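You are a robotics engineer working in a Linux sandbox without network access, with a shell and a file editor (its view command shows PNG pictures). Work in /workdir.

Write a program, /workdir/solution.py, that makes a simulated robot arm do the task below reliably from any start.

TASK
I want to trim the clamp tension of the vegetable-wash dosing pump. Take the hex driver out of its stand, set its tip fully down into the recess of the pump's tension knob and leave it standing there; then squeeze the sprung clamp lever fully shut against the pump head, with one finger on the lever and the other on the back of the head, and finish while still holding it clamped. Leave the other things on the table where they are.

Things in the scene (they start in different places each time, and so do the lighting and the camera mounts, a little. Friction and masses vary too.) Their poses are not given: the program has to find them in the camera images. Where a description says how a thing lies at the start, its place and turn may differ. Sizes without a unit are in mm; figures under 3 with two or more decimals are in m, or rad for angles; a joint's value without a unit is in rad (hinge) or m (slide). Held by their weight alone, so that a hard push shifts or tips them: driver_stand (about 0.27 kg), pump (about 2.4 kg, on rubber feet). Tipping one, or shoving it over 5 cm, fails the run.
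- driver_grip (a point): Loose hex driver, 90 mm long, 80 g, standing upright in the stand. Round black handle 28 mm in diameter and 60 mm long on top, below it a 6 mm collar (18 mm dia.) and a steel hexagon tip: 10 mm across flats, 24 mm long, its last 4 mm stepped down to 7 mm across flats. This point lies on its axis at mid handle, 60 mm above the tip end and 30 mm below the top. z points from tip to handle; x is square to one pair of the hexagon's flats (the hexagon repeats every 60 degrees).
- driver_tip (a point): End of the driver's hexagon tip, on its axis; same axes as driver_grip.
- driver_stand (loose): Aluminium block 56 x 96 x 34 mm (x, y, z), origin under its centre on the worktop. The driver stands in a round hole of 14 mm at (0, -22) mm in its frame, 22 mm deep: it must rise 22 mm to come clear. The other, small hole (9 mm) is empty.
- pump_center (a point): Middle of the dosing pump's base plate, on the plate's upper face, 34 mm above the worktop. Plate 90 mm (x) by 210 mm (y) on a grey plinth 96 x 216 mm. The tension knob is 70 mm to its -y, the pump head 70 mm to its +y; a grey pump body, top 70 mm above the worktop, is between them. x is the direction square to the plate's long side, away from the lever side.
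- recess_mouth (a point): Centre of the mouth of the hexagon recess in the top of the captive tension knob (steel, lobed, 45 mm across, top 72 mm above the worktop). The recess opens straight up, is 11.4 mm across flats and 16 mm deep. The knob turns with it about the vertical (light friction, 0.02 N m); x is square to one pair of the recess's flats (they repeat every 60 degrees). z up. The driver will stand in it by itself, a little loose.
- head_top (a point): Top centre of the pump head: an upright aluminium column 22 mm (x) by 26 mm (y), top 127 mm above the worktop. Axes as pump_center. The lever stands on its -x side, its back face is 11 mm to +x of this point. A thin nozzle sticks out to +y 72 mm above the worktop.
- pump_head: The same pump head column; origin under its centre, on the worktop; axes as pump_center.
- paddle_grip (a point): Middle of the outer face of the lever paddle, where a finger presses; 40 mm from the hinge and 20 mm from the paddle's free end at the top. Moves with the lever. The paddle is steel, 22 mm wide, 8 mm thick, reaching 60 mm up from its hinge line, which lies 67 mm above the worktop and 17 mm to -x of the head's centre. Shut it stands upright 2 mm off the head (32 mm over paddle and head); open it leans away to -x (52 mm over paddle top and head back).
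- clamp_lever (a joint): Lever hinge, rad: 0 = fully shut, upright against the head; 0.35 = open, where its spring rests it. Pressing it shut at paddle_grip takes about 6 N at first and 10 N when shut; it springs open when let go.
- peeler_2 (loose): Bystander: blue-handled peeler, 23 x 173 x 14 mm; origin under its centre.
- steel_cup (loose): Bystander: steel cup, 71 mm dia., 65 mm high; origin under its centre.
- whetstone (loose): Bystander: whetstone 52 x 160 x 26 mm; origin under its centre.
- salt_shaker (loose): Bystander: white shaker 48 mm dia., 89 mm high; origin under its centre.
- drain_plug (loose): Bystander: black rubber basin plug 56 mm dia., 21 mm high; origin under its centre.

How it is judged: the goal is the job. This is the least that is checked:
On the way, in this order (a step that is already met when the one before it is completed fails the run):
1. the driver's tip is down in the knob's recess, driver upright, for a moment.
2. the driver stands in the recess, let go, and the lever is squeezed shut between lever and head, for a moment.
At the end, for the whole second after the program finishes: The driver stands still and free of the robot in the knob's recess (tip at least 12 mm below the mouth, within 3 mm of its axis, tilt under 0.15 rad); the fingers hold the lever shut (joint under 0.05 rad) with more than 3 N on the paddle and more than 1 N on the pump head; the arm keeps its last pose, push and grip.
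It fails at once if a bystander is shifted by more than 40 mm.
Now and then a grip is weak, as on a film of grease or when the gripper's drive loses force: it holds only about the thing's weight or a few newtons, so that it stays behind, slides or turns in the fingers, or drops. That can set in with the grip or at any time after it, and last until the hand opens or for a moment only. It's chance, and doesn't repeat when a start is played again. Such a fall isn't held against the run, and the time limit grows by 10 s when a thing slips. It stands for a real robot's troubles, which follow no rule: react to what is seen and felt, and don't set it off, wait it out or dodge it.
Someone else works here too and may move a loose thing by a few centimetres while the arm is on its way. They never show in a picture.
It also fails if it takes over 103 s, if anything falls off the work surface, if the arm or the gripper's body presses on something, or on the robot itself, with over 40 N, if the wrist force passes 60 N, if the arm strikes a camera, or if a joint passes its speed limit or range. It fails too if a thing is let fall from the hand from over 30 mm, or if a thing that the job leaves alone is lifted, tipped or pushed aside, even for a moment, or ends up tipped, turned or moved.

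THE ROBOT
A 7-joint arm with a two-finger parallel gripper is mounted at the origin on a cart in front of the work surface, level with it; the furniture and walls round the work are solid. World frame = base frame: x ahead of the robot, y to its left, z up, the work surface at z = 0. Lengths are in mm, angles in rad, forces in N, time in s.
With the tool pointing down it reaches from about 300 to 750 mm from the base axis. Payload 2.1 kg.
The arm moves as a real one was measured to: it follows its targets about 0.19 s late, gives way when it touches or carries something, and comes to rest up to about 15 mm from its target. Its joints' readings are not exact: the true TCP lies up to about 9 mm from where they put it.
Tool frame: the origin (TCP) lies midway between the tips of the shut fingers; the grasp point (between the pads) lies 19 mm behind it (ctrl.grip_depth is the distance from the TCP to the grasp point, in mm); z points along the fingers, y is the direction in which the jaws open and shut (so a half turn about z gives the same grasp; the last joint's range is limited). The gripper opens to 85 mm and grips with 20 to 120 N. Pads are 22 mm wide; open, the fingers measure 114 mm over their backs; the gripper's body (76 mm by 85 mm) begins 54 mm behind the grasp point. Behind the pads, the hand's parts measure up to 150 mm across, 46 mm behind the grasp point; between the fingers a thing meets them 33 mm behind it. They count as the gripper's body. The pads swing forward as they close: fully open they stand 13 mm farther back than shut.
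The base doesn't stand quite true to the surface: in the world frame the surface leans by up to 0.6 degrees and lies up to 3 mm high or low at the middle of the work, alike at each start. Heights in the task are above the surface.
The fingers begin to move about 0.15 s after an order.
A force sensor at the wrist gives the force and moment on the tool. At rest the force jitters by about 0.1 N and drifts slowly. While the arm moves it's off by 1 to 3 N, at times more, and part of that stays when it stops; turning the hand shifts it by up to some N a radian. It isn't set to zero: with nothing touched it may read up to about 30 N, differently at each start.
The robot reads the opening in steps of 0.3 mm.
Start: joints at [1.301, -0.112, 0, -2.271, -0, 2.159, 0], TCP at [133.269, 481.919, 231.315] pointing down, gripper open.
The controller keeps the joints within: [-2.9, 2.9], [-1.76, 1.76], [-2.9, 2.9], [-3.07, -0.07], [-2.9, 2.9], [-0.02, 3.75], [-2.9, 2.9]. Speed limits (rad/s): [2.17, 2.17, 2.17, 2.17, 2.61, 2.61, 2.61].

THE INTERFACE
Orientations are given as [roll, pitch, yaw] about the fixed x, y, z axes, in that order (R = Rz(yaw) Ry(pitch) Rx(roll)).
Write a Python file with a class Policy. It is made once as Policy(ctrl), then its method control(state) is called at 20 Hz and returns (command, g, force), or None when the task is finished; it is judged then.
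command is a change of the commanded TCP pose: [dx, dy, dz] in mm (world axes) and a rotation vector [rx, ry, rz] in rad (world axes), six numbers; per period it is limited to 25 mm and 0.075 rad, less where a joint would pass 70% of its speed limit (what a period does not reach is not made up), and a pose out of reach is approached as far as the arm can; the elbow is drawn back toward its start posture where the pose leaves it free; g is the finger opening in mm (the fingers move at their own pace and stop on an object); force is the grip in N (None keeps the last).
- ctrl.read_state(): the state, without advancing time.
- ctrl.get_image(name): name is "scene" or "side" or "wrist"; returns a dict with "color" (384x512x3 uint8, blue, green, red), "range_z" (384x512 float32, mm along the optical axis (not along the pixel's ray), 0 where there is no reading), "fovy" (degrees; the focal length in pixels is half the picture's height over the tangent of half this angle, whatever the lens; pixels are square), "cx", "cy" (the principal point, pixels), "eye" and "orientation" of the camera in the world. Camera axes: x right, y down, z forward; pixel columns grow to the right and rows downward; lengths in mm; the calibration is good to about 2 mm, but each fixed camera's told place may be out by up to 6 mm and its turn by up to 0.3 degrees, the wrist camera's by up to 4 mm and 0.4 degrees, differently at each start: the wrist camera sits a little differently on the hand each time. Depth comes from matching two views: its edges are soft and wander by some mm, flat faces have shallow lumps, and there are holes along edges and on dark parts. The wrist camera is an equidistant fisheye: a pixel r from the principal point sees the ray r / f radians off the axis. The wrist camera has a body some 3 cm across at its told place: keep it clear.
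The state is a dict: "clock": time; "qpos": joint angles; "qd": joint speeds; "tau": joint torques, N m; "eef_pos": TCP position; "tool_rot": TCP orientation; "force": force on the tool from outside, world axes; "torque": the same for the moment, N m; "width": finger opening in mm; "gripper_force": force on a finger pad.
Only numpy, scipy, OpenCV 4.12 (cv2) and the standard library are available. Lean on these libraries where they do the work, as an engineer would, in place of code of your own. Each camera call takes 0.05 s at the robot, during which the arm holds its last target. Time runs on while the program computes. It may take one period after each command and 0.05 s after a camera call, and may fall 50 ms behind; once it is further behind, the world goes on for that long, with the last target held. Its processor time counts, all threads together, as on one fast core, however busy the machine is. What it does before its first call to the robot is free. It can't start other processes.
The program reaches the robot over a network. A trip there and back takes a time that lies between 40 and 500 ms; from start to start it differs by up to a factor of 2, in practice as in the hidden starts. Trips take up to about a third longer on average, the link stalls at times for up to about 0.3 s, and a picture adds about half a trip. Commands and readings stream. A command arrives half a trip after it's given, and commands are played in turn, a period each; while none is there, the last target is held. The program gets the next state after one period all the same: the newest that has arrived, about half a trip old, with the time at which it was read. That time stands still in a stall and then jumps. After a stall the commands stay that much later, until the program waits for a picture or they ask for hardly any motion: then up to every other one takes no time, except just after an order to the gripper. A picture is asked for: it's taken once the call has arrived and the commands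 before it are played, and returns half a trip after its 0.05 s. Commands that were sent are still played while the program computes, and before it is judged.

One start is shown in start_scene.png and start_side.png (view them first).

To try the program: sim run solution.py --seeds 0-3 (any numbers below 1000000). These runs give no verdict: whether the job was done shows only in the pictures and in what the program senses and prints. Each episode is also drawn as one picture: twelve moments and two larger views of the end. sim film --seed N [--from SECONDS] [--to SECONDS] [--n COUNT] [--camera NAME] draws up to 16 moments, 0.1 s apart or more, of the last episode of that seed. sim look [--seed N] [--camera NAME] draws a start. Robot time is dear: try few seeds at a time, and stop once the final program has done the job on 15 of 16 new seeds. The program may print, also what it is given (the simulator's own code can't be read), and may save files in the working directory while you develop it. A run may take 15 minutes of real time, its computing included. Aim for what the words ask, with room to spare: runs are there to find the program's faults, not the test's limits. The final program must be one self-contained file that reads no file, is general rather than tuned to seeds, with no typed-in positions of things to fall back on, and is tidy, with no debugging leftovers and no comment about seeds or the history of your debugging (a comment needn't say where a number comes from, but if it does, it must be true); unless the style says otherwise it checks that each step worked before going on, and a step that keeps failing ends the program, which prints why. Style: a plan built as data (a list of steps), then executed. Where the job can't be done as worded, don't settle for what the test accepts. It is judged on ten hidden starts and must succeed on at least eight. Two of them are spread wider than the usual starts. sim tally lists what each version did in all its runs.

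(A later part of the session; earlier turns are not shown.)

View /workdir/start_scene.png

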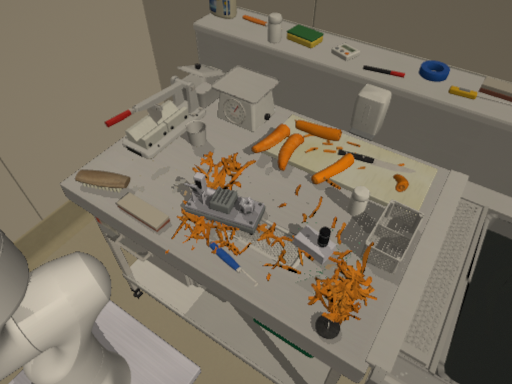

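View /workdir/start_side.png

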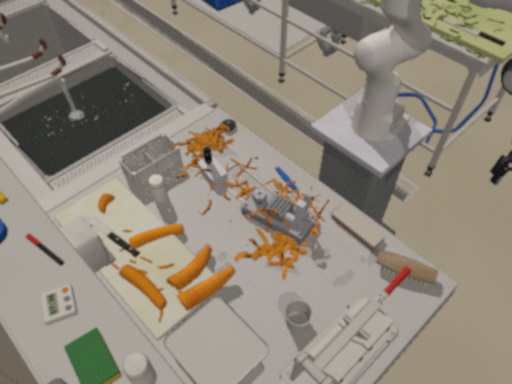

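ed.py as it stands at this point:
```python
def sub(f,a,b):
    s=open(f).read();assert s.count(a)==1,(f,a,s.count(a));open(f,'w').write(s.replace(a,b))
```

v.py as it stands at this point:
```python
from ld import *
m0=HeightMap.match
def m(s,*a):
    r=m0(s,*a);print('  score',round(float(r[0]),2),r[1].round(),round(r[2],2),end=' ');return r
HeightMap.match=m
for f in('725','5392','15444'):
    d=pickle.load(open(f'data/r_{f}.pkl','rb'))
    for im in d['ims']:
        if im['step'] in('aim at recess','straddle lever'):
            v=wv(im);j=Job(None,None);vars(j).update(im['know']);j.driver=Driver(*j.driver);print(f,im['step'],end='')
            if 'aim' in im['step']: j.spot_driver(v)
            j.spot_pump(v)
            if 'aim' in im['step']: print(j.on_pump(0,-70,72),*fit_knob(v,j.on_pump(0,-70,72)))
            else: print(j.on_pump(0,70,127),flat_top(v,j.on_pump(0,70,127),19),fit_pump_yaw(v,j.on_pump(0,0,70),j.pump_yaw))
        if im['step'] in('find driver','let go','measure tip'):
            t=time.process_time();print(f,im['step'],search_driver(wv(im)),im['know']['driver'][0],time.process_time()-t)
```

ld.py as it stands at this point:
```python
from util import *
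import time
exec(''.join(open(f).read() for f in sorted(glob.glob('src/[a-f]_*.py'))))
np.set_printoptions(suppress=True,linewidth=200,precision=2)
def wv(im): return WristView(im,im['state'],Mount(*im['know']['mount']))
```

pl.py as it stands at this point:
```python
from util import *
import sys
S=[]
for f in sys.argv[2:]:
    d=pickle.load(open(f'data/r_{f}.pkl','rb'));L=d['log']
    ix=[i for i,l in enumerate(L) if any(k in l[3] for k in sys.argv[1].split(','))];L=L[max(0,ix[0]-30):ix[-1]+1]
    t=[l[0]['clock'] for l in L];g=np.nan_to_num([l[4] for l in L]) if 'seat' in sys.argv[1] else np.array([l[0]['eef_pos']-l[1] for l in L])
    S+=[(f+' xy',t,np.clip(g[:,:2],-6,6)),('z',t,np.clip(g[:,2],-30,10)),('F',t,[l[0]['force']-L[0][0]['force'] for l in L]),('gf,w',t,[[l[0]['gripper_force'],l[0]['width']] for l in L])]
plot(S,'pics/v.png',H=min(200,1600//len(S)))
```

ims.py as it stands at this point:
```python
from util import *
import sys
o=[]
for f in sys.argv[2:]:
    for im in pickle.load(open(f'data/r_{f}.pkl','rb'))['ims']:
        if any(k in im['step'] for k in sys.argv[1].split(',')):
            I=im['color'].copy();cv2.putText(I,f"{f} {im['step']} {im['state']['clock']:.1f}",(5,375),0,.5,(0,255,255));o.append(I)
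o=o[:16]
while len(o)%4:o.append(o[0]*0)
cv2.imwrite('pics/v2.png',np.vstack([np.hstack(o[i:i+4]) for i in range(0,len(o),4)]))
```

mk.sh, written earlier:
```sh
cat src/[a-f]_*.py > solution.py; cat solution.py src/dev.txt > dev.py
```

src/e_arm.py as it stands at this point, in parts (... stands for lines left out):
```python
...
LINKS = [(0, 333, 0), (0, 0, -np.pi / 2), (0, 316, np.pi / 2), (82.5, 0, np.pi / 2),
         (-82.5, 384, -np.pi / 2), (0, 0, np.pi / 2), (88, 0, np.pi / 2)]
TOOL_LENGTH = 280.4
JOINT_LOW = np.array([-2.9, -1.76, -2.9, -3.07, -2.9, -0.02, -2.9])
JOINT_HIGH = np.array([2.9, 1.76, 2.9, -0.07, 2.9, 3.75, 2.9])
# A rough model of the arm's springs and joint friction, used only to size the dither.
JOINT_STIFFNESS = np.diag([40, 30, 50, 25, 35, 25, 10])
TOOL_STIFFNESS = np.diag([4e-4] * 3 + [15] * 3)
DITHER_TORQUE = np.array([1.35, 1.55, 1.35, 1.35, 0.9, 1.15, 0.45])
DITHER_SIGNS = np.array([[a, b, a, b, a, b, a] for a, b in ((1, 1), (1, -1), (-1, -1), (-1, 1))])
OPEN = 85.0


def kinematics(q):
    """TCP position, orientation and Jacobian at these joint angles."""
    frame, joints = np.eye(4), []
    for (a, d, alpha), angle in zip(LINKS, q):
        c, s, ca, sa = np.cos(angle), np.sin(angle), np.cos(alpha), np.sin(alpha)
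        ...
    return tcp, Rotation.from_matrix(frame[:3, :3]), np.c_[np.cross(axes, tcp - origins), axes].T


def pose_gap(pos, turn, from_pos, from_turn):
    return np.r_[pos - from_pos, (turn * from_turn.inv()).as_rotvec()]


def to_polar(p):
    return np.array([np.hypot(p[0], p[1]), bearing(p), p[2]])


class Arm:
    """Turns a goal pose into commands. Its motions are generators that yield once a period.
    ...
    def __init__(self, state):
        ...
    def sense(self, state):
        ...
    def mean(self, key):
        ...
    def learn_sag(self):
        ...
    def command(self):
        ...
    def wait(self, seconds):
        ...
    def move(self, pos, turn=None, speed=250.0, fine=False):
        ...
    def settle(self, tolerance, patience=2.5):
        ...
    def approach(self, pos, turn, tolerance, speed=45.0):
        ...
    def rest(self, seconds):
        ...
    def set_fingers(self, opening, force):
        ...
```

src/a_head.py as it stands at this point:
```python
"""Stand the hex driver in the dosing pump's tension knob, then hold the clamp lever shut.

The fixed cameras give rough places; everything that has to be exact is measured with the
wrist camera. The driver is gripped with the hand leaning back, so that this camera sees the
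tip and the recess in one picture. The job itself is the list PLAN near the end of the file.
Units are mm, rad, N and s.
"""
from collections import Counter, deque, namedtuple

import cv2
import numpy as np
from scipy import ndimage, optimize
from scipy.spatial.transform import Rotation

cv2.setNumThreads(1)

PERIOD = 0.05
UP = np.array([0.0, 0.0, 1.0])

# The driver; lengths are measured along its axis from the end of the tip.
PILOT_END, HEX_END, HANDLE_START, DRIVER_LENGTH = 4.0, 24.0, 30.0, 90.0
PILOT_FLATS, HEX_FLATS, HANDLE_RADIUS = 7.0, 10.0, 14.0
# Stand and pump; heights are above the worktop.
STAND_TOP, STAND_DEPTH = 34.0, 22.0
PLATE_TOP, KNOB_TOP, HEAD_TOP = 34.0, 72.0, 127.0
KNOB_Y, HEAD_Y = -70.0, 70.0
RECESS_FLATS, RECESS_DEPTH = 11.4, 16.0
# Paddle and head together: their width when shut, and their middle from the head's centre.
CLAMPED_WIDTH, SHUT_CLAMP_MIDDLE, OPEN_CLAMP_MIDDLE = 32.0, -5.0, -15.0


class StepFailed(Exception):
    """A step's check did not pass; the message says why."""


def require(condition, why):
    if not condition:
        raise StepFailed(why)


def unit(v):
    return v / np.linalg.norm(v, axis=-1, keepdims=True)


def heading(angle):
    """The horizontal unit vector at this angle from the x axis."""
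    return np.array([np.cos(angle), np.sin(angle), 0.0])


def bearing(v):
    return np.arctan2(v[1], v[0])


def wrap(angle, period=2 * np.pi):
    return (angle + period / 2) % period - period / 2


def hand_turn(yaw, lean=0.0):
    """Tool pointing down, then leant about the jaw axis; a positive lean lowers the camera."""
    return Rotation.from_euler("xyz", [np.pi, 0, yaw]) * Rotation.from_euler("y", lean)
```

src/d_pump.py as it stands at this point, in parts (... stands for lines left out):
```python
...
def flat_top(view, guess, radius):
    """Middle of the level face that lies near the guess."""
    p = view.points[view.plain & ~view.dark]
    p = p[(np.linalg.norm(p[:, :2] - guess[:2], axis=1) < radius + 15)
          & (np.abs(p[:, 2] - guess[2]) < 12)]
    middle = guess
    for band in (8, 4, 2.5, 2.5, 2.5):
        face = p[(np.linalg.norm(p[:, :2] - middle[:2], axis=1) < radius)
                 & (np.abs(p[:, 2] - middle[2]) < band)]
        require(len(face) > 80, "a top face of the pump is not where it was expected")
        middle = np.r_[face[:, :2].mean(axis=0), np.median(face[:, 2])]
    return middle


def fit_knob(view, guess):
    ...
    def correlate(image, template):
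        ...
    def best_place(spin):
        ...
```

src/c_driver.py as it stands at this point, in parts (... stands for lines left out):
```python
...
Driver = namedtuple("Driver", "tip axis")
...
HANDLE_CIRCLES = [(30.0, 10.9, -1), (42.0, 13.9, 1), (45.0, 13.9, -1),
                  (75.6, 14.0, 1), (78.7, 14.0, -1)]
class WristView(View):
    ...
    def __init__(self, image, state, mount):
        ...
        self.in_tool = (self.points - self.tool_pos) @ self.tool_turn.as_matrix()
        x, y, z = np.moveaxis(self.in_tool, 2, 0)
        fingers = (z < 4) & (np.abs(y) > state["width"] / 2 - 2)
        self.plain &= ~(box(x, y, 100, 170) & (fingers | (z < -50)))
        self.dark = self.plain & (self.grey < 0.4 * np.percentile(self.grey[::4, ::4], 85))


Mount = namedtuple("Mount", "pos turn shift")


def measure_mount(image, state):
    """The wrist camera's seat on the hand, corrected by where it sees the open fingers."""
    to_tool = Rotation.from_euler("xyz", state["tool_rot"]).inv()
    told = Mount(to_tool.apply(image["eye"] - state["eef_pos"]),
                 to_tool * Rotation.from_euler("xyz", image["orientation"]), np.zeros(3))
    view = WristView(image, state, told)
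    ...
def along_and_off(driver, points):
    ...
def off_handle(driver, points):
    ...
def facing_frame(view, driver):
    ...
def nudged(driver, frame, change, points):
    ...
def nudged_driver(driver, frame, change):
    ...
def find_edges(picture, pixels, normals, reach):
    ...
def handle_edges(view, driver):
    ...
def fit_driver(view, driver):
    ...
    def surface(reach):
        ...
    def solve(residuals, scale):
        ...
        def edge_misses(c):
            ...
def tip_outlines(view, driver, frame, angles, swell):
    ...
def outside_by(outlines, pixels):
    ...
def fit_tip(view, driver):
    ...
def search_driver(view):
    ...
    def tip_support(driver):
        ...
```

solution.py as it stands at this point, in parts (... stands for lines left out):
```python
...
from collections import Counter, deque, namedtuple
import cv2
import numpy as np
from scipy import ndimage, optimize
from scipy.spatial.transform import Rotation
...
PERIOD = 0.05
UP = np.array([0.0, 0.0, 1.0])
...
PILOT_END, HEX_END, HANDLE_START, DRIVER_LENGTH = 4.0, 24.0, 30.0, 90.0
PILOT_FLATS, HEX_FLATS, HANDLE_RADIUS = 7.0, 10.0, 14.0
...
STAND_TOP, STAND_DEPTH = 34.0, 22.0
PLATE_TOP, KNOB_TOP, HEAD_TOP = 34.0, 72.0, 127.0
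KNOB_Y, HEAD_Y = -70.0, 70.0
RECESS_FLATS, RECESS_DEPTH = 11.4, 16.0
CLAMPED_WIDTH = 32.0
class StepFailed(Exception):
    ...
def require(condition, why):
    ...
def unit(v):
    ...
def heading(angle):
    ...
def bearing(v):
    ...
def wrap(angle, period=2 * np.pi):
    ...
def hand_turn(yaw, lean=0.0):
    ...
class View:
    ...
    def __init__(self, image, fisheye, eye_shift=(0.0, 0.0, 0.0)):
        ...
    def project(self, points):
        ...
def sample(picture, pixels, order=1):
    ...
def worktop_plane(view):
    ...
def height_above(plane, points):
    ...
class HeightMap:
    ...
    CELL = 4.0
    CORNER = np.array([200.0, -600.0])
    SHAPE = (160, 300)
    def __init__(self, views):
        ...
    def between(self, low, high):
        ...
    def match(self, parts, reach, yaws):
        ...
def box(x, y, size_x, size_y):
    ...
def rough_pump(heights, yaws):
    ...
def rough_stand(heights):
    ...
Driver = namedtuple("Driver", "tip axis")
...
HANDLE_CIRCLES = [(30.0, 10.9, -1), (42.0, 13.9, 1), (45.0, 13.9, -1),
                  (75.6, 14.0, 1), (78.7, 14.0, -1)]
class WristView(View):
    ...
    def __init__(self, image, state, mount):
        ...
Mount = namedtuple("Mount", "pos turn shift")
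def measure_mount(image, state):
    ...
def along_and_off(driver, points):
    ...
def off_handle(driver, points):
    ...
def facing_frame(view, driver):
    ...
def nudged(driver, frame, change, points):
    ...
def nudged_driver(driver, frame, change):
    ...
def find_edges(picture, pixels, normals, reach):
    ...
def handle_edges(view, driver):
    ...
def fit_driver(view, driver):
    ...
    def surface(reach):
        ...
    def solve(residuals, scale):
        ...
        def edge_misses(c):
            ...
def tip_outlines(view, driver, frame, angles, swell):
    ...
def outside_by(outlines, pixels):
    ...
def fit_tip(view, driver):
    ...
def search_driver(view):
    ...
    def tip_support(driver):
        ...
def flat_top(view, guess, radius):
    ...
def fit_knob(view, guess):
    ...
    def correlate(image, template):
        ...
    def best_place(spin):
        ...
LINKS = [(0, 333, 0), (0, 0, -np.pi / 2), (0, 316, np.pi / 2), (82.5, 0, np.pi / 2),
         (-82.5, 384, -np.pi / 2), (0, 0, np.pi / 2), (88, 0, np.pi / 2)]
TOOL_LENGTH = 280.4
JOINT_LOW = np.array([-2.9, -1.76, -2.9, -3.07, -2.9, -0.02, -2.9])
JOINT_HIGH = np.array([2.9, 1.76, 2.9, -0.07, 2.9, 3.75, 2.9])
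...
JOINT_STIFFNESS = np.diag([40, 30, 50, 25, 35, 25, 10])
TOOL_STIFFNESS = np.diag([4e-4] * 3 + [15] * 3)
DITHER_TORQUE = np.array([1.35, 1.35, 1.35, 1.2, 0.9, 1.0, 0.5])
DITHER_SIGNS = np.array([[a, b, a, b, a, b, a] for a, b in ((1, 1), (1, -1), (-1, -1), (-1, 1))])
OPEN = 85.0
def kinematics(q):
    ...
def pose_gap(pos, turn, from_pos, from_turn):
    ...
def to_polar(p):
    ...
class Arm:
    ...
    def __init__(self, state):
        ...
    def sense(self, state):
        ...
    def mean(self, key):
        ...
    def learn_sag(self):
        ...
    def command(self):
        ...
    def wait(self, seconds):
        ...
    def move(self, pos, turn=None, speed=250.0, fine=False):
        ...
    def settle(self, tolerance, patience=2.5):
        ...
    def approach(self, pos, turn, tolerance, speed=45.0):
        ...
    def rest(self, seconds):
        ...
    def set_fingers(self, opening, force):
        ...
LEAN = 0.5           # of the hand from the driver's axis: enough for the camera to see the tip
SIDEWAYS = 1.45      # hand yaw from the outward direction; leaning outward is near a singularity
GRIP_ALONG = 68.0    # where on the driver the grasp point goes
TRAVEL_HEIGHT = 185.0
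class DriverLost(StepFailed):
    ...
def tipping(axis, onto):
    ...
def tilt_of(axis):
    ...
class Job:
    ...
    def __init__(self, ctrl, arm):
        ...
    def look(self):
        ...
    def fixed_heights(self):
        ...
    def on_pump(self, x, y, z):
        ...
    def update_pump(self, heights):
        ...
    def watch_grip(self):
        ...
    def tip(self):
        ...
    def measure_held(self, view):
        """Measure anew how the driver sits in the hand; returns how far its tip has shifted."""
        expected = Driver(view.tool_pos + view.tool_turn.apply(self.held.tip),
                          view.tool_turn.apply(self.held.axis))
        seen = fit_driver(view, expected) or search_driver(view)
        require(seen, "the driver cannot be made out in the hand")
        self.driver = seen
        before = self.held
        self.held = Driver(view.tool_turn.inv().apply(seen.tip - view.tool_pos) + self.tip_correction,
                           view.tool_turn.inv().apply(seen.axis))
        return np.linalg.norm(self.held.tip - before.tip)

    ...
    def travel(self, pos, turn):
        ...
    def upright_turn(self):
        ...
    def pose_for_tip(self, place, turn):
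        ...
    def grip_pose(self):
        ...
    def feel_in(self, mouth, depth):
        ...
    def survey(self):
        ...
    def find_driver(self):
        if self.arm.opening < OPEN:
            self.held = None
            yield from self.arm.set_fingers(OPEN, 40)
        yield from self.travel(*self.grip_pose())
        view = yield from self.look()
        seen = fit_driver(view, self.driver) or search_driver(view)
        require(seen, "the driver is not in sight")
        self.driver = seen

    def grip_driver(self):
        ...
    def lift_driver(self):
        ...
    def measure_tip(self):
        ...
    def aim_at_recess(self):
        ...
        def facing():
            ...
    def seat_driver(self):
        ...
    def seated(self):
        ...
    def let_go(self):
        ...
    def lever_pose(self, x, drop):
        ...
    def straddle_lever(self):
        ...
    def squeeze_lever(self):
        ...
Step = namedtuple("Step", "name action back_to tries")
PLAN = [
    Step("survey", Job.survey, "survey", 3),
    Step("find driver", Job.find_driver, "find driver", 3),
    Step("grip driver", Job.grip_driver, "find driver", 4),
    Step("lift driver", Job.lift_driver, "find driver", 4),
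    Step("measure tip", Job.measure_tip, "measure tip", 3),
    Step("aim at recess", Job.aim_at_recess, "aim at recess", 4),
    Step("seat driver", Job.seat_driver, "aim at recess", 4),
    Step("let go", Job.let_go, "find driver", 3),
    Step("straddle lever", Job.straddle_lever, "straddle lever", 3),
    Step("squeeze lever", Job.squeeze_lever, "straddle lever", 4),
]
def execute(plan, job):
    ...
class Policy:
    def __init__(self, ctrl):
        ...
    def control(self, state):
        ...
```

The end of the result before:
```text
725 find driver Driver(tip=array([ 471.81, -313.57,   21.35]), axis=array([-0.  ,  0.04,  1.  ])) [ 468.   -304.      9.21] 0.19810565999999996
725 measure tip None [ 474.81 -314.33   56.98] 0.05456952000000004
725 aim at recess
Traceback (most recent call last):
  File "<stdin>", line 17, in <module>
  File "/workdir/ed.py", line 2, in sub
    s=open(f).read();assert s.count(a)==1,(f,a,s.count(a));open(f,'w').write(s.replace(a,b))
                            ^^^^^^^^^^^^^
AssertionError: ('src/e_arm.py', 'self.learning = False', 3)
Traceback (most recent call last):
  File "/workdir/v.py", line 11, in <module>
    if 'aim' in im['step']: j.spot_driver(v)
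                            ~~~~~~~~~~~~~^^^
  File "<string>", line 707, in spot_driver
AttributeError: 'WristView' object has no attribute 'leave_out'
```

```bash
cd /workdir; grep -n "learning" src/e_arm.py
```

```text
54:        self.dithering, self.learning = False, NO_AXES
74:        self.sag = np.clip(self.sag + 0.2 * self.learning * (error - under_way), -limit, limit)
101:        self.dithering, self.learning = fine, NO_AXES
116:        self.learning = ALL_AXES
123:        self.learning = False
136:        self.dithering, self.learning = False, NO_AXES
```

```bash
cd /workdir; python3 - <<'E'
from ed import sub
f='src/e_arm.py'
sub(f,'self.learning = False\n','self.learning = NO_AXES\n')
sub(f,'OPEN = 85.0\n','NO_AXES, LEVEL_AXES, ALL_AXES = np.zeros(6), np.array([1, 1, 0, 0, 0, 0]), np.ones(6)\nOPEN = 85.0\n')
sub(f,'''def to_polar(p):''','''def reachable(pos, turn):
    """Whether the arm can take this pose away from joint limits and singularities."""
    q = np.array([bearing(pos), 0.2, 0, -2.2, 0, 2.4, -yaw_from_outward(pos, turn)])
    for _ in range(30):
        at_pos, at_turn, jacobian = kinematics(q)
        jacobian[:, 2] = 0      # the controller draws the elbow back to upright
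        jacobian[:3] /= 1000
        gap = pose_gap(pos, turn, at_pos, at_turn) / np.repeat([1000, 1], 3)
        step = np.linalg.pinv(jacobian) @ gap
        q += step / max(1, np.abs(step).max() / 0.15)
    return (np.linalg.norm(gap) < 0.002 and np.linalg.svd(jacobian)[1][-1] > 0.11
            and np.all((q > JOINT_LOW + 0.12) & (q < JOINT_HIGH - 0.12)))


def yaw_from_outward(pos, turn):
    return wrap(bearing(turn.apply([0, 1, 0])) + np.pi / 2 - bearing(pos))


def to_polar(p):''')
f='src/d_pump.py'
open(f,'a').write('''def fit_pump_yaw(view, middle, yaw):
    """Refine the pump's yaw on the outline of its body's top, whose rough middle is given."""
    p = Rotation.from_euler("z", -yaw).apply(view.points[view.plain] - middle)
    p = p[box(p[:, 0], p[:, 1], 84, 74) & (np.abs(p[:, 2]) < 8)]
    require(len(p) > 300, "the pump's body is not in sight")
    top = p[np.abs(p[:, 2] - np.median(p[:, 2])) < 2.5]

    def bounding_area(turn):
        low, high = np.percentile(Rotation.from_euler("z", -turn).apply(top), [2, 98], axis=0)
        return np.prod((high - low)[:2])

    return yaw + min(np.radians(np.arange(-9, 9.1, 0.5)), key=bounding_area)


''')
sub('src/a_head.py','PLATE_TOP, KNOB_TOP, HEAD_TOP = 34.0,','BODY_TOP, KNOB_TOP, HEAD_TOP = 70.0,')
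sub('src/d_pump.py','view.plain & ~view.dark','view.plain')
f='src/c_driver.py'
sub(f,'''

Mount = namedtuple''','''
    def leave_out(self, driver):
        """Drop the driver from the pixels that other things are measured on."""
        along, off = along_and_off(driver, self.points.reshape(-1, 3))
        apart = (along < -4) | (along > DRIVER_LENGTH + 6) | (off > 22)
        self.plain &= apart.reshape(self.plain.shape)


Mount = namedtuple''')
E
python3 v.py
```

```text
725 find driver Driver(tip=array([ 471.81, -313.57,   21.35]), axis=array([-0.  ,  0.04,  1.  ])) [ 468.   -304.      9.21] 0.19548513999999995
725 measure tip None [ 474.81 -314.33   56.98] 0.05119684000000002
725 aim at recess  score 0.49 [628. -48.   9.] -0.35 [ 604.06 -113.78   81.1 ] [ 603.71 -113.26   80.44] 0.7679448708775051
725 aim at recess  score 0.47 [628. -48.   9.] -0.35 [ 604.06 -113.78   80.75] [ 603.87 -113.55   80.09] 0.7679448708775051
725 let go Driver(tip=array([ 604.2 , -113.56,   64.19]), axis=array([-0.02,  0.03,  1.  ])) [ 602.95 -112.48   63.69] 0.16606560999999997
725 straddle lever  score 0.59 [632. -44.  12.] -0.24 [648.93  23.92 139.27] [651.21  20.04 136.28] -0.3316125578789226
725 straddle lever  score 0.57 [632. -40.  12.] -0.28 [651.29  27.29 138.68] [651.46  20.23 135.67] -0.3141592653589793
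5392 find driver Driver(tip=array([ 552.26, -202.88,   19.07]), axis=array([0.01, 0.03, 1.  ])) [ 552.   -188.      4.27] 0.2773788289999999
5392 measure tip Driver(tip=array([ 558.55, -202.37,   94.82]), axis=array([-0.02,  0.01,  1.  ])) [ 557.37 -203.09   45.96] 0.19102556999999987
5392 aim at recess  score 0.53 [616.  20.   6.] -0.24 [599.07 -47.92  78.02] [594.13 -50.33  77.94] 0.593411945678072
5392 aim at recess  score 0.54 [612.  16.   6.] -0.28 [592.71 -51.29  77.64] [594.14 -49.69  77.94] 0.5585053606381855
5392 aim at recess  score 0.43 [612.  12.   5.] -0.28 [592.71 -55.29  77.02] [593.27 -50.28  77.15] 0.5235987755982988
5392 aim at recess  score 0.46 [612.  16.   5.] -0.28 [592.71 -51.29  77.02] [593.2  -50.48  77.18] 0.5235987755982988
5392 aim at recess  score 0.43 [612.  12.   5.] -0.28 [592.71 -55.29  76.99] [593.27 -50.52  77.16] 0.5585053606381855
5392 aim at recess  score 0.47 [612.  12.   5.] -0.28 [592.71 -55.29  77.07] [593.19 -50.61  77.15] 0.5585053606381855
15444 find driver Driver(tip=array([ 516.95, -253.46,   19.85]), axis=array([0.  , 0.04, 1.  ])) [ 516.   -244.     14.62] 0.16728179000000054
15444 measure tip Driver(tip=array([ 523.2 , -252.71,  105.04]), axis=array([-0.02,  0.01,  1.  ])) [ 520.69 -254.07   52.76] 0.16351952000000125
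15444 aim at recess  score 0.45 [496.  12.   7.] 0.45 [526.69 -50.92  79.34] [522.07 -54.34  78.11] 0.8377580409572782
15444 aim at recess  score 0.46 [496.  12.   7.] 0.45 [526.69 -50.92  79.38] [521.92 -54.64  78.12] 0.8377580409572782
15444 aim at recess  score 0.47 [496.  12.   7.] 0.35 [519.94 -53.78  79.44] [522.05 -54.13  78.1 ] 0.8377580409572782
15444 aim at recess  score 0.48 [496.  12.   7.] 0.45 [526.69 -50.92  79.41] [521.95 -54.43  78.16] 0.8377580409572782
```

```bash
cd /workdir; cat > v.py <<'E'
from ld import *
for f in('725','5392','15444'):
    d=pickle.load(open(f'data/r_{f}.pkl','rb'))
    for im in [i for i in d['ims'] if i['step'] in('measure tip','aim at recess')][:2]:
        v=wv(im);h=Driver(*im['know']['held']);T=v.tool_turn
        t=fit_driver(v,Driver(v.tool_pos+T.apply(h.tip),T.apply(h.axis)));s=''
        for a in(-.9,-.6,-.3,0,.3,.6,.9):
            for z in(-30,-15,0,15,30):
                ax=Rot.from_rotvec(a*T.apply([0,1,0])).apply(t.axis);r=fit_driver(v,Driver(t.tip+68*t.axis-(68+z)*ax,ax))
                s+='.' if not r else 'Y' if np.linalg.norm(r.tip-t.tip)<.6 else 'X'
            s+=' '
        print(f,s,search_driver(v) is not None)
E
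python3 v.py; sh mk.sh; sim run dev.py --seeds 1-4
```

```text
725 .YYY. YYYY. YYYYY YYYYY YYYYY YYYYY YYYY.  False
725 YYYY. YYYY. YYYYY YYYYY YYYYY YYYYY YYYY.  True
5392 YYYY. YYYY. YYYYY YYYYY YYYYY YYYYY YYYY.  True
5392 YYYY. YYYY. YYYYY YYYYY YYYYY YYYYY YYYY.  True
15444 .YYY. YYYYY YYYYY YYYYY YYYYY YYYYY YYY..  True
15444 .YYY. YYYY. YYYYY YYYYY YYYYY YYYYY YYY..  True
seed 1: ran (54.13 s, 2.23 s of it while the program computed)
  peaks (forces smoothed over 0.04 s; joint_speed as a share of its limit): {'wrist_N': 12.25, 'joint_speed': 0.41}
  printed:
      3.1 survey: w 85.4 gf 0 
      7.7 find driver: w 84.9 gf 0 
     16.2 grip driver: w 26.2 gf 69 held [-34.38  -0.26  42.04] [ 0.48 -0.   -0.88] corr [0. 0. 0.]
     19.8 lift driver: w 26.2 gf 69 held [-34.35  -0.12  42.05] [ 0.48 -0.   -0.88] corr [0. 0. 0.]
     20.8 measure tip: w 26.2 gf 69 held [-34.43   0.01  42.01] [ 0.48 -0.   -0.88] corr [ 0.24 -0.13 -0.07]
     29.5 aim at recess: w 26.2 gf 69 held [-34.07  -0.21  42.03] [ 0.48 -0.   -0.88] corr [ 0.24 -0.13 -0.07]
     38.3 seat driver: w 26.2 gf 70 gap [ -0.24   1.81 -15.67] tilt 0.004
     42.0 let go: w 84.9 gf 0 gap [ -0.1   -0.03 -15.34] tilt 0.033
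     49.5 straddle lever: w 84.9 gf 0 yaw 0.314 vs 0.299 F [ 1.39 -5.8  -2.42]
     52.3 squeeze lever: w 30.7 gf 48 yaw 0.314 vs 0.299 F [-0.23 -6.17  2.04]
    Done: the driver stands in the recess and the lever is held shut.
    data/r_15444.pkl
seed 2: ran (52.36 s, 2.01 s of it while the program computed)
  peaks (forces smoothed over 0.04 s; joint_speed as a share of its limit): {'wrist_N': 11.59, 'joint_speed': 0.42}; upsets: ['pump was moved 19 mm at 6.0 s']
  printed:
      3.0 survey: w 85.4 gf 0 
      7.4 find driver: w 84.9 gf 0 
     16.1 grip driver: w 26.2 gf 69 held [-33.95  -0.74  41.45] [ 0.48 -0.   -0.88] corr [0. 0. 0.]
     19.5 lift driver: w 26.2 gf 69 held [-34.19  -0.44  41.62] [ 0.49  0.   -0.87] corr [0. 0. 0.]
     20.5 measure tip: w 26.2 gf 69 held [-34.05  -0.53  41.65] [ 0.48  0.01 -0.88] corr [ 0.12 -0.17 -0.03]
     29.8 aim at recess: w 27.5 gf 14 held [-34.02  -0.8   41.39] [ 0.48  0.   -0.87] corr [ 0.12 -0.17 -0.03]
     36.4 seat driver: w 26.2 gf 69 gap [ -0.    -0.67 -15.44] tilt 0.020
     40.2 let go: w 84.9 gf 0 gap [  0.13  -1.47 -15.24] tilt 0.031
     47.8 straddle lever: w 84.9 gf 0 yaw -0.209 vs -0.292 F [-0.27 -2.07 -8.43]
     50.5 squeeze lever: w 31.2 gf 47 yaw -0.209 vs -0.292 F [-1.42 -1.12 -6.41]
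    Done: the driver stands in the recess and the lever is held shut.
    data/r_5392.pkl
seed 3: ran (51.98 s, 2.08 s of it while the program computed)
  peaks (forces smoothed over 0.04 s; joint_speed as a share of its limit): {'wrist_N': 11.37, 'joint_speed': 0.39}; upsets: ['pump was moved 25 mm at 4.7 s']
  printed:
      2.5 survey: w 85.4 gf 0 
      7.1 find driver: w 84.9 gf 0 
     14.4 grip driver: w 26.2 gf 69 held [-33.9   -1.27  41.09] [ 0.48  0.   -0.88] corr [0. 0. 0.]
     17.7 lift driver: w 26.2 gf 69 held [-34.17  -0.71  41.09] [ 0.48  0.01 -0.88] corr [0. 0. 0.]
     18.5 measure tip: w 26.2 gf 69 held [-34.24  -0.7   41.08] [ 0.48  0.01 -0.88] corr [ 0.14  0.1  -0.04]
     28.3 aim at recess: w 26.2 gf 69 held [-34.08  -0.43  41.03] [ 0.48  0.01 -0.88] corr [ 0.14  0.1  -0.04]
     36.9 seat driver: w 26.2 gf 70 gap [  0.68   1.59 -15.52] tilt 0.006
     40.4 let go: w 84.9 gf 0 gap [  0.94  -0.65 -14.9 ] tilt 0.039
     47.7 straddle lever: w 84.9 gf 0 yaw 0.113 vs 0.050 F [ 2.69 -0.18  0.31]
     50.3 squeeze lever: w 30.9 gf 47 yaw 0.113 vs 0.050 F [1.03 0.21 4.18]
    Done: the driver stands in the recess and the lever is held shut.
    data/r_4159.pkl
seed 4: ran (35.6 s, 2.87 s of it while the program computed)
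  peaks (forces smoothed over 0.04 s; joint_speed as a share of its limit): {'wrist_N': 2.35, 'joint_speed': 0.43}
  printed:
      3.0 survey: w 85.4 gf 0 
      7.4 find driver: w 84.9 gf 0 
     16.0 grip driver: w 26.2 gf 69 held [-34.02  -1.12  41.03] [ 0.48  0.   -0.88] corr [0. 0. 0.]
     19.5 lift driver: w 26.2 gf 69 held [-33.59  -0.36  41.15] [ 0.48  0.   -0.88] corr [0. 0. 0.]
     20.6 measure tip: w 26.2 gf 69 held [-33.71  -0.17  41.15] [ 0.48 -0.   -0.88] corr [ 0.25 -0.13 -0.07]
     26.9 aim at recess: w 26.2 gf 69 held [-33.37  -0.42  41.15] [ 0.48  0.   -0.88] corr [ 0.25 -0.13 -0.07]
    'aim at recess' failed: the knob's top does not show clearly (match 0.28). Going back to 'aim at recess'.
     28.9 aim at recess: w 26.2 gf 69 held [-33.44  -0.4   41.11] [ 0.48  0.   -0.88] corr [ 0.25 -0.13 -0.07]
    'aim at recess' failed: the knob's top does not show clearly (match 0.35). Going back to 'aim at recess'.
     30.5 aim at recess: w 26.2 gf 69 held [-33.41  -0.43  41.11] [ 0.48  0.   -0.88] corr [ 0.25 -0.13 -0.07]
    'aim at recess' failed: nothing looks like the pump (best match 0.29). Going back to 'aim at recess'.
     32.0 aim at recess: w 26.2 gf 69 held [-33.42  -0.38  41.07] [ 0.48  0.   -0.88] corr [ 0.25 -0.13 -0.07]
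    'aim at recess' failed: the knob's top does not show clearly (match 0.32). Going back to 'aim at recess'.
     33.7 aim at recess: w 26.2 gf 69 held [-33.42  -0.37  41.06] [ 0.48  0.   -0.88] corr [ 0.25 -0.13 -0.07]
    Giving up: 'aim at recess' failed 5 times, last because the knob's top does not show clearly (match 0.30).
    data/r_10644.pkl
seed 1 drawn, picture: /workdir/pics/film_18_1.png
seed 2 drawn, picture: /workdir/pics/film_18_2.png
seed 3 drawn, picture: /workdir/pics/film_18_3.png
seed 4 drawn, picture: /workdir/pics/film_18_4.png
4 run
```

```bash
cd /workdir; python3 pl.py seat 15444 5392 4159; python3 ims.py aim,straddle 10644 5392 4159
```

View /workdir/pics/v.png

View /workdir/pics/v2.png

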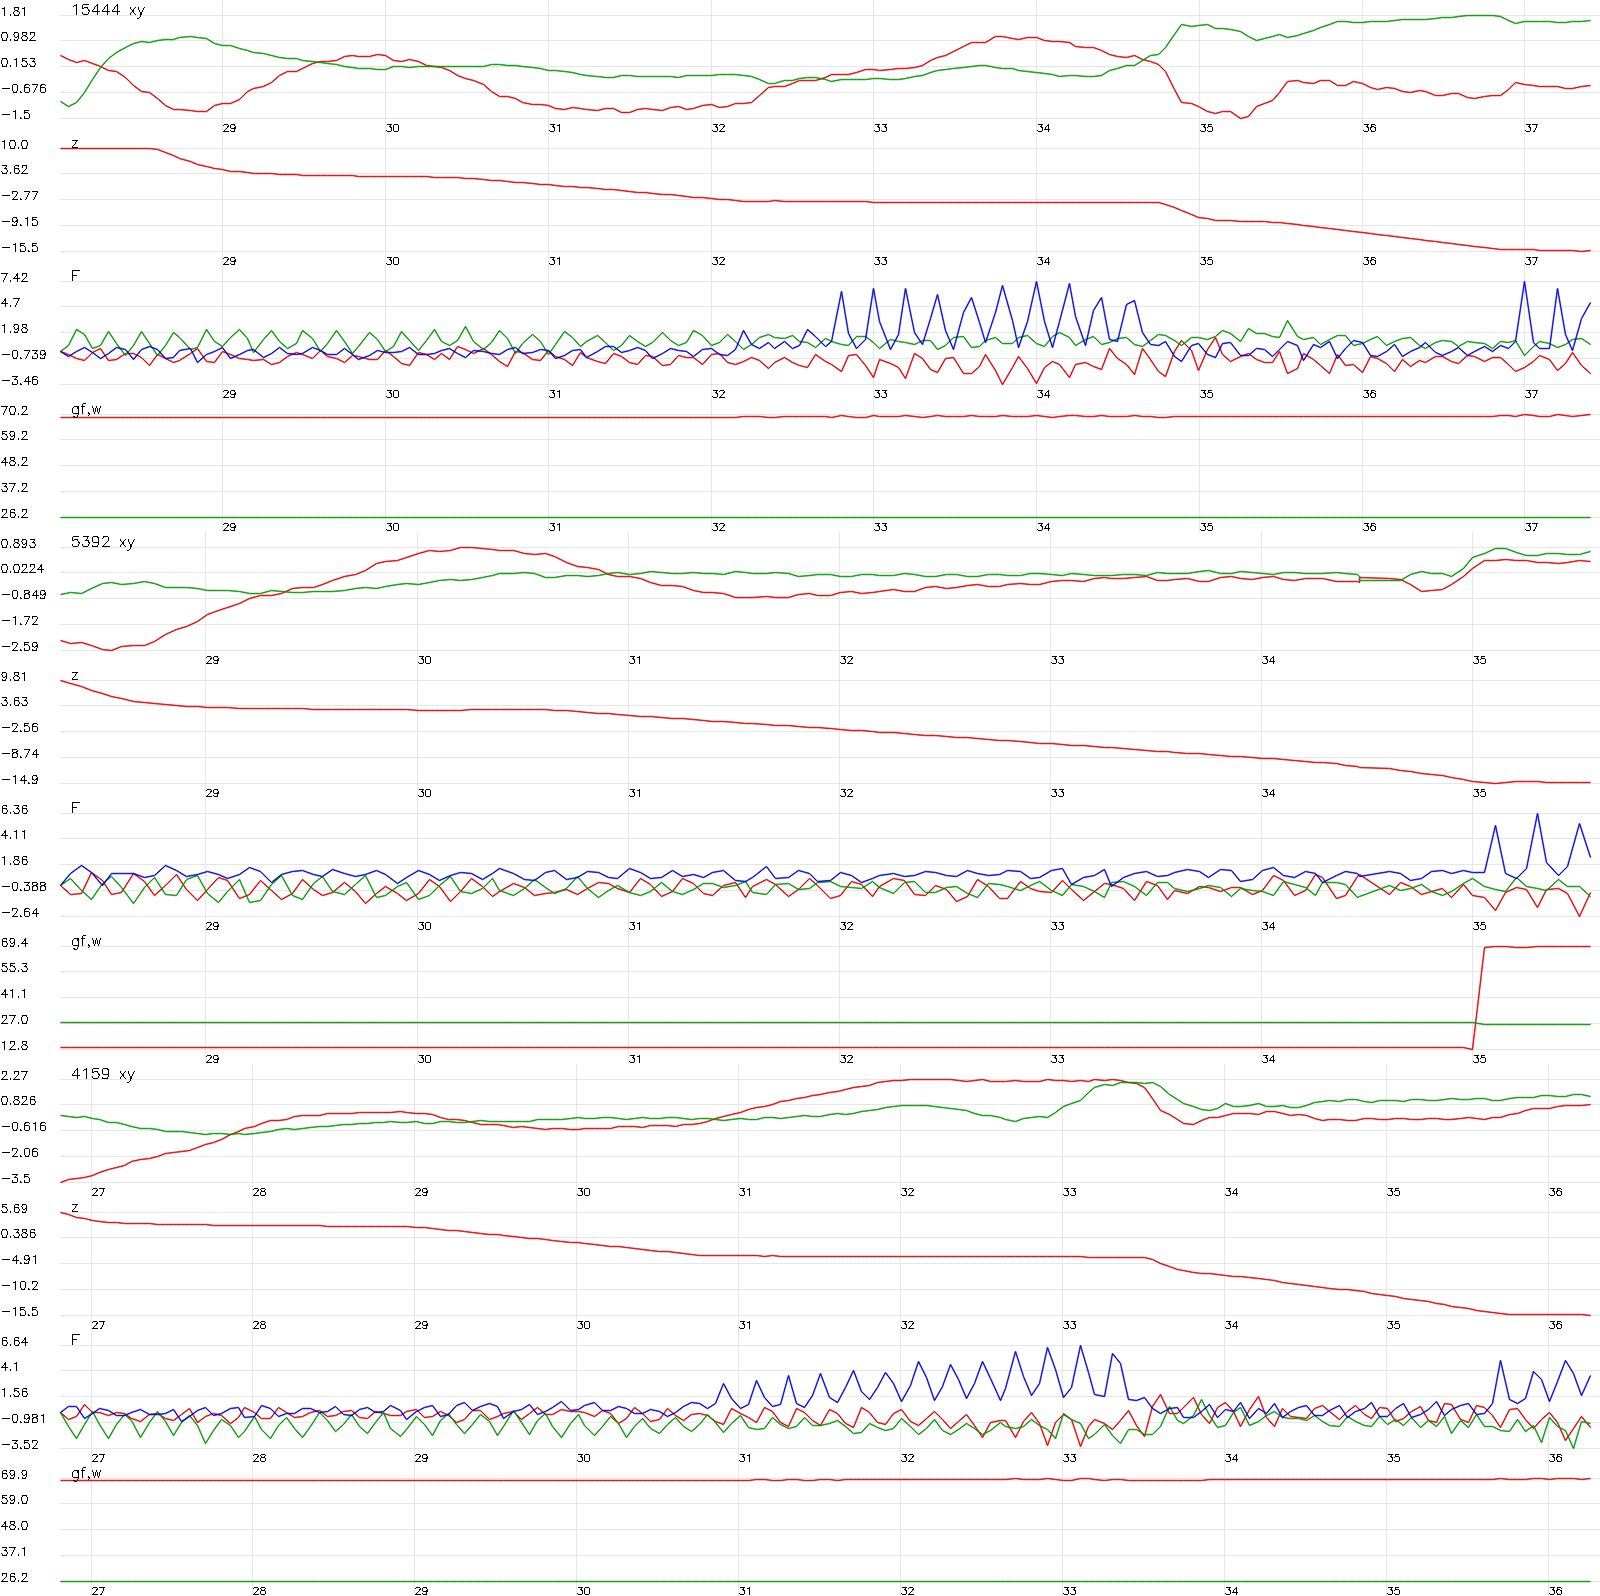

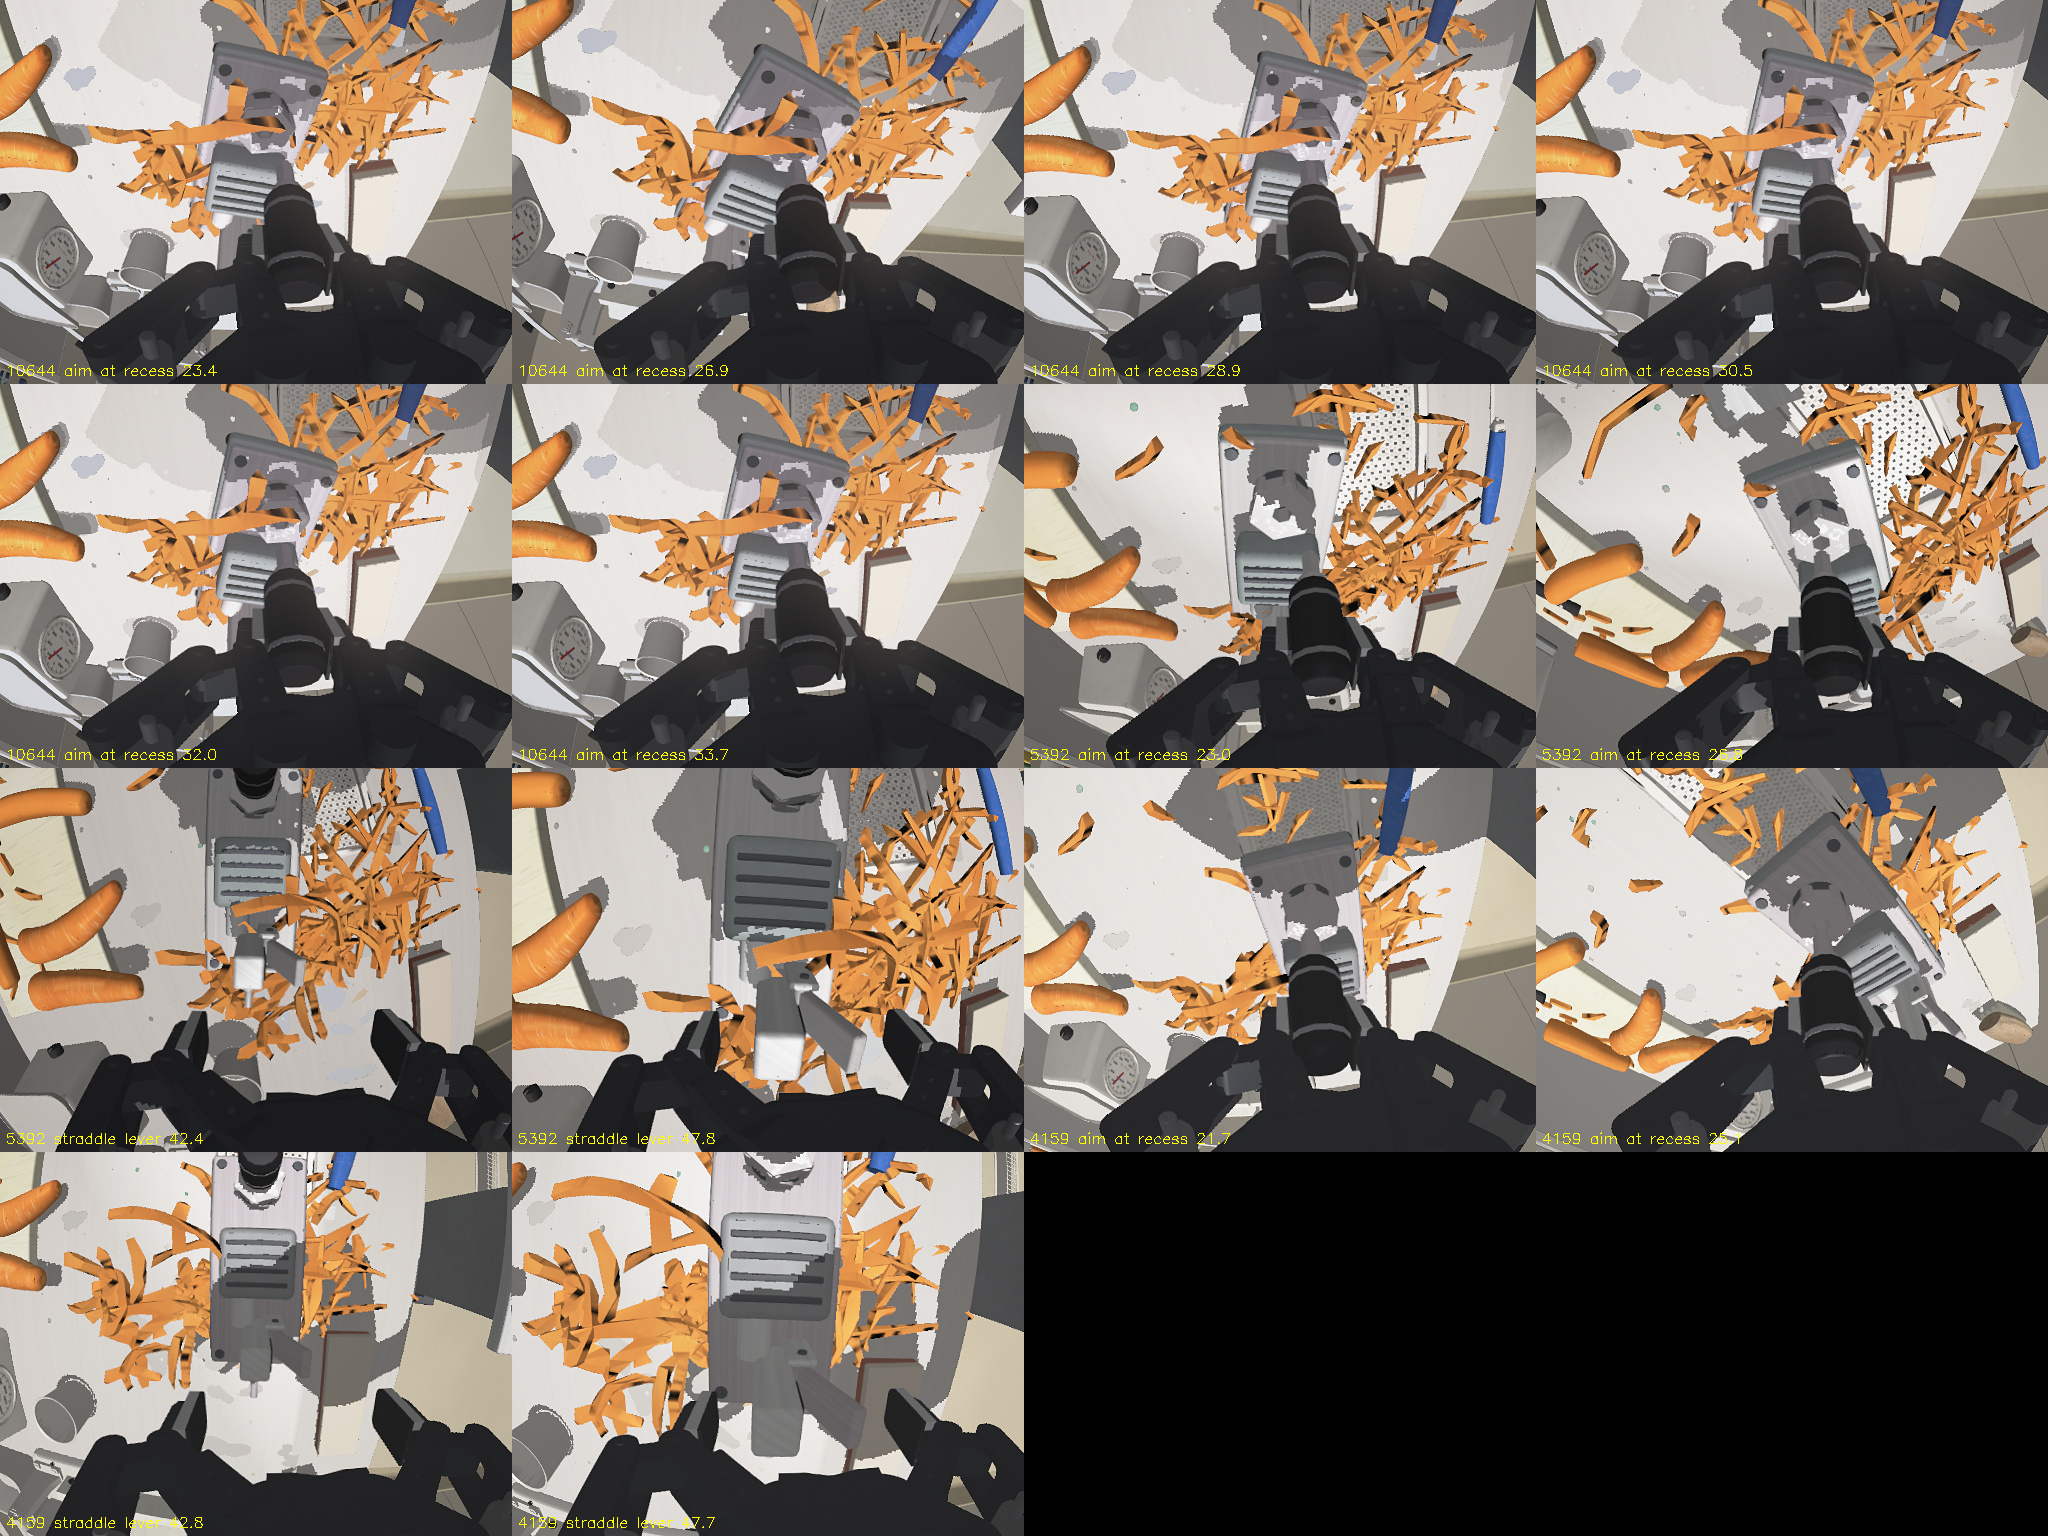

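```bash
cd /workdir; cat > src/d_pump.py <<'E'
# ---------------------------------------------------------------- measuring the pump

Knob = namedtuple("Knob", "mouth flats seen")


def flat_top(view, guess, radius):
    """Middle of the level face that lies near the guess."""
    p = view.points[view.plain]
    p = p[(np.linalg.norm(p[:, :2] - guess[:2], axis=1) < radius + 15)
          & (np.abs(p[:, 2] - guess[2]) < 12)]
    middle = guess
    for band in (8, 4, 2.5, 2.5, 1.5):
        face = p[(np.linalg.norm(p[:, :2] - middle[:2], axis=1) < radius)
                 & (np.abs(p[:, 2] - middle[2]) < band)]
        require(len(face) > 80, "a top face of the pump is not where it was expected")
        middle = np.r_[face[:, :2].mean(axis=0), np.median(face[:, 2])]
    return middle


def fit_knob(view, guess):
    """The recess's mouth, the bearing square to its flats, and the share of the knob in sight.

    The knob's top is a hexagon turned like the recess. Both are matched in the picture laid
    flat on that top: on depth, which shadows do not spoil, and on edges, which are finer.
    """
    middle = np.r_[guess[:2], flat_top(view, guess, 27)[2]]
    cell, margin, outer, inner = 0.25, 48, 19.3, RECESS_FLATS / 2
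    gx, gy = np.mgrid[-152:153, -152:153] * cell
    top = middle + np.dstack([gx, gy, 0 * gx])
    # Walls that face the camera count as top down to the depth limit, so this layer lies lower.
    rise = sample(np.where(view.plain, view.points[..., 2] - middle[2], 99),
                  view.project(top - 1.25 * UP), order=0)
    unhidden = cv2.erode(cv2.medianBlur(np.uint8(rise < 3), 7), np.ones((9, 9))).astype(np.float32)
    on_top = np.float32(np.where(rise > -2.5, 1, -1) * (rise < 3)) * unhidden
    flat = sample(view.grey, view.project(top))
    dx, dy = (ndimage.gaussian_filter(flat, 1.2, order=order) / cell for order in ((1, 0), (0, 1)))
    weight = unhidden / (ndimage.maximum_filter(np.hypot(dx, dy), 7) + 1.5) ** 2
    edge_cos, edge_sin = (dx * dx - dy * dy) * weight, 2 * dx * dy * weight
    x, y = gx[margin:-margin, margin:-margin], gy[margin:-margin, margin:-margin]

    def correlate(image, template):
        return cv2.matchTemplate(image, np.float32(template), cv2.TM_CCORR)

    def best_place(spin):
        normal = spin + np.round((np.arctan2(y, x) - spin) / (np.pi / 3)) * np.pi / 3
        apothem = x * np.cos(normal) + y * np.sin(normal)
        face = (np.sign(outer - apothem) * (np.abs(apothem - outer) < 3)
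                + np.sign(apothem - inner) * (np.abs(apothem - inner) < 3) * 2)
        lines = np.exp(-((apothem - outer) / 0.4) ** 2) + 5 * np.exp(-((apothem - inner) / 0.4) ** 2)
        face, lines = face / np.abs(face).sum(), lines / lines.sum()
        shape = correlate(on_top, face)
        score = (shape + correlate(edge_cos, lines * np.cos(2 * normal))
                 + correlate(edge_sin, lines * np.sin(2 * normal)))
        at = np.unravel_index(score.argmax(), score.shape)
        return score[at], spin, at, shape[at], face

    spin = max(map(best_place, np.radians(np.arange(0, 60, 6))))[1]
    _, spin, at, shape, face = max(map(best_place, spin + np.radians(np.arange(-4, 4.1, 2))))
    seen = correlate(unhidden, np.abs(face))[at]
    require(seen > 0.3 and shape > 0.55 * seen, "the knob's top does not show clearly")
    return Knob(middle + np.r_[(np.array(at) - margin) * cell, 0], spin, seen)


def fit_pump_yaw(view, middle, yaw):
    """Refine the pump's yaw on the grooves across its body's top, whose rough middle is given."""
    gx, gy = np.mgrid[-24:25, -34:34:0.4]
    grid = np.dstack([gx, gy, 0 * gx])

    def stripiness(turn):
        top = middle + grid @ Rotation.from_euler("z", turn).as_matrix().T
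        return np.sum(np.diff(sample(view.grey, view.project(top)).mean(axis=0)) ** 2)

    return max(yaw + np.radians(np.arange(-10, 10.1, 0.5)), key=stripiness)


E
cat > v.py <<'E'
from ld import *
src=open('src/d_pump.py').read()
def variant(a,b):
    g=dict(globals());exec(src.replace(a,b).replace('spin, seen)','spin, (seen,shape/seen))').replace('require(seen','print(end="") and require(seen'),g);return g['fit_knob']
both=variant('zz','zz');dep=variant('score = (shape +','score = (1000*shape +');edg=variant('score = (shape +','score = (.2*shape +')
m0=HeightMap.match
for f in sorted(glob.glob('data/r_*')):
    d=pickle.load(open(f,'rb'))
    for im in d['ims']:
        if im['step'] in('aim at recess','straddle lever'):
            v=wv(im);j=Job(None,None);vars(j).update(im['know']);j.driver=Driver(*j.driver);print(f,im['step'],end=' ')
            if 'aim' in im['step']: j.spot_driver(v)
            try:j.spot_pump(v)
            except StepFailed as e: print(e,end='')
            if 'aim' in im['step']:
                g=j.on_pump(0,-70,72);b,dd,e=[F(v,g) for F in(both,dep,edg)];Z=Rot.from_euler('z',-bearing(g-v.eye))
                print(b.mouth,(b.mouth-g).round(),round(np.degrees(b.flats)),np.array(b.seen),'dep',Z.apply(dd.mouth-b.mouth)[:2],'edge',Z.apply(e.mouth-b.mouth)[:2])
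            else: print(round(j.pump_yaw,3),round(fit_pump_yaw(v,j.on_pump(0,0,70),j.pump_yaw),3),round(bearing(flat_top(v,j.on_pump(0,70,127),19)-j.mouth)-np.pi/2,3))
E
python3 v.py
```

```text
data/r_10644.pkl aim at recess [570.32  68.33  77.2 ] [-5.  4. -1.] 34 [0.58 0.73] dep [-0.47 -0.53] edge [0.25 0.01]
data/r_10644.pkl aim at recess [569.57  67.83  76.79] [-2. -0. -1.] 32 [0.38 0.64] dep [-0.56 -1.39] edge [0.09 0.23]
data/r_10644.pkl aim at recess [570.07  67.83  76.77] [-1. -0. -1.] 34 [0.47 0.71] dep [-0.34 -0.44] edge [0.29 0.2 ]
data/r_10644.pkl aim at recess nothing looks like the pump (best match 0.29)[570.07  67.83  76.84] [-1. -0. -1.] 34 [0.51 0.7 ] dep [0. 0.] edge [ 0.25 -0.04]
data/r_10644.pkl aim at recess [570.32  68.33  76.84] [-1.  0. -1.] 34 [0.53 0.61] dep [-0.89 -0.87] edge [ 0.25 -0.04]
data/r_10644.pkl aim at recess [570.07  68.08  76.81] [-1.  0. -2.] 34 [0.5  0.62] dep [-0.91  0.65] edge [ 0.25 -0.04]
data/r_15444.pkl aim at recess [521.94 -54.03  78.13] [ 2. -0. -1.] 48 [0.94 0.75] dep [-0.25 -0.03] edge [0.25 0.03]
data/r_15444.pkl aim at recess [521.69 -53.78  78.07] [-2.  0. -1.] 50 [0.84 0.71] dep [-0.5  -0.75] edge [0.25 0.  ]
data/r_15444.pkl straddle lever 0.349 0.332 0.302
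data/r_15444.pkl straddle lever 0.314 0.332 0.3
data/r_4159.pkl aim at recess [523.57   4.38  78.07] [-4.  2. -2.] 54 [0.78 0.73] dep [-0.25  0.25] edge [0. 0.]
data/r_4159.pkl aim at recess [524.07   6.13  79.17] [ 1.  4. -1.] 54 [0.78 0.77] dep [-0.22 -0.13] edge [0. 0.]
data/r_4159.pkl straddle lever 0.105 0.07 0.05
data/r_4159.pkl straddle lever 0.113 0.07 0.05
data/r_5392.pkl aim at recess [594.32 -50.17  77.88] [-1.  2. -0.] 34 [0.93 0.73] dep [-0.49 -0.11] edge [0.24 0.05]
data/r_5392.pkl aim at recess [594.56 -49.28  78.31] [2. 0. 1.] 34 [0.75 0.79] dep [-0.56 -0.  ] edge [0. 0.]
data/r_5392.pkl straddle lever -0.244 -0.271 -0.29
data/r_5392.pkl straddle lever -0.314 -0.271 -0.292
data/r_725.pkl aim at recess [ 603.81 -113.03   80.51] [-0.  1. -1.] 44 [0.95 0.69] dep [-0.3   0.18] edge [0. 0.]
data/r_725.pkl aim at recess [ 603.81 -113.28   80.14] [-0.  0. -1.] 44 [0.84 0.73] dep [-0.27  0.23] edge [0. 0.]
data/r_725.pkl straddle lever -0.244 -0.323 -0.341
data/r_725.pkl straddle lever -0.279 -0.323 -0.342
```

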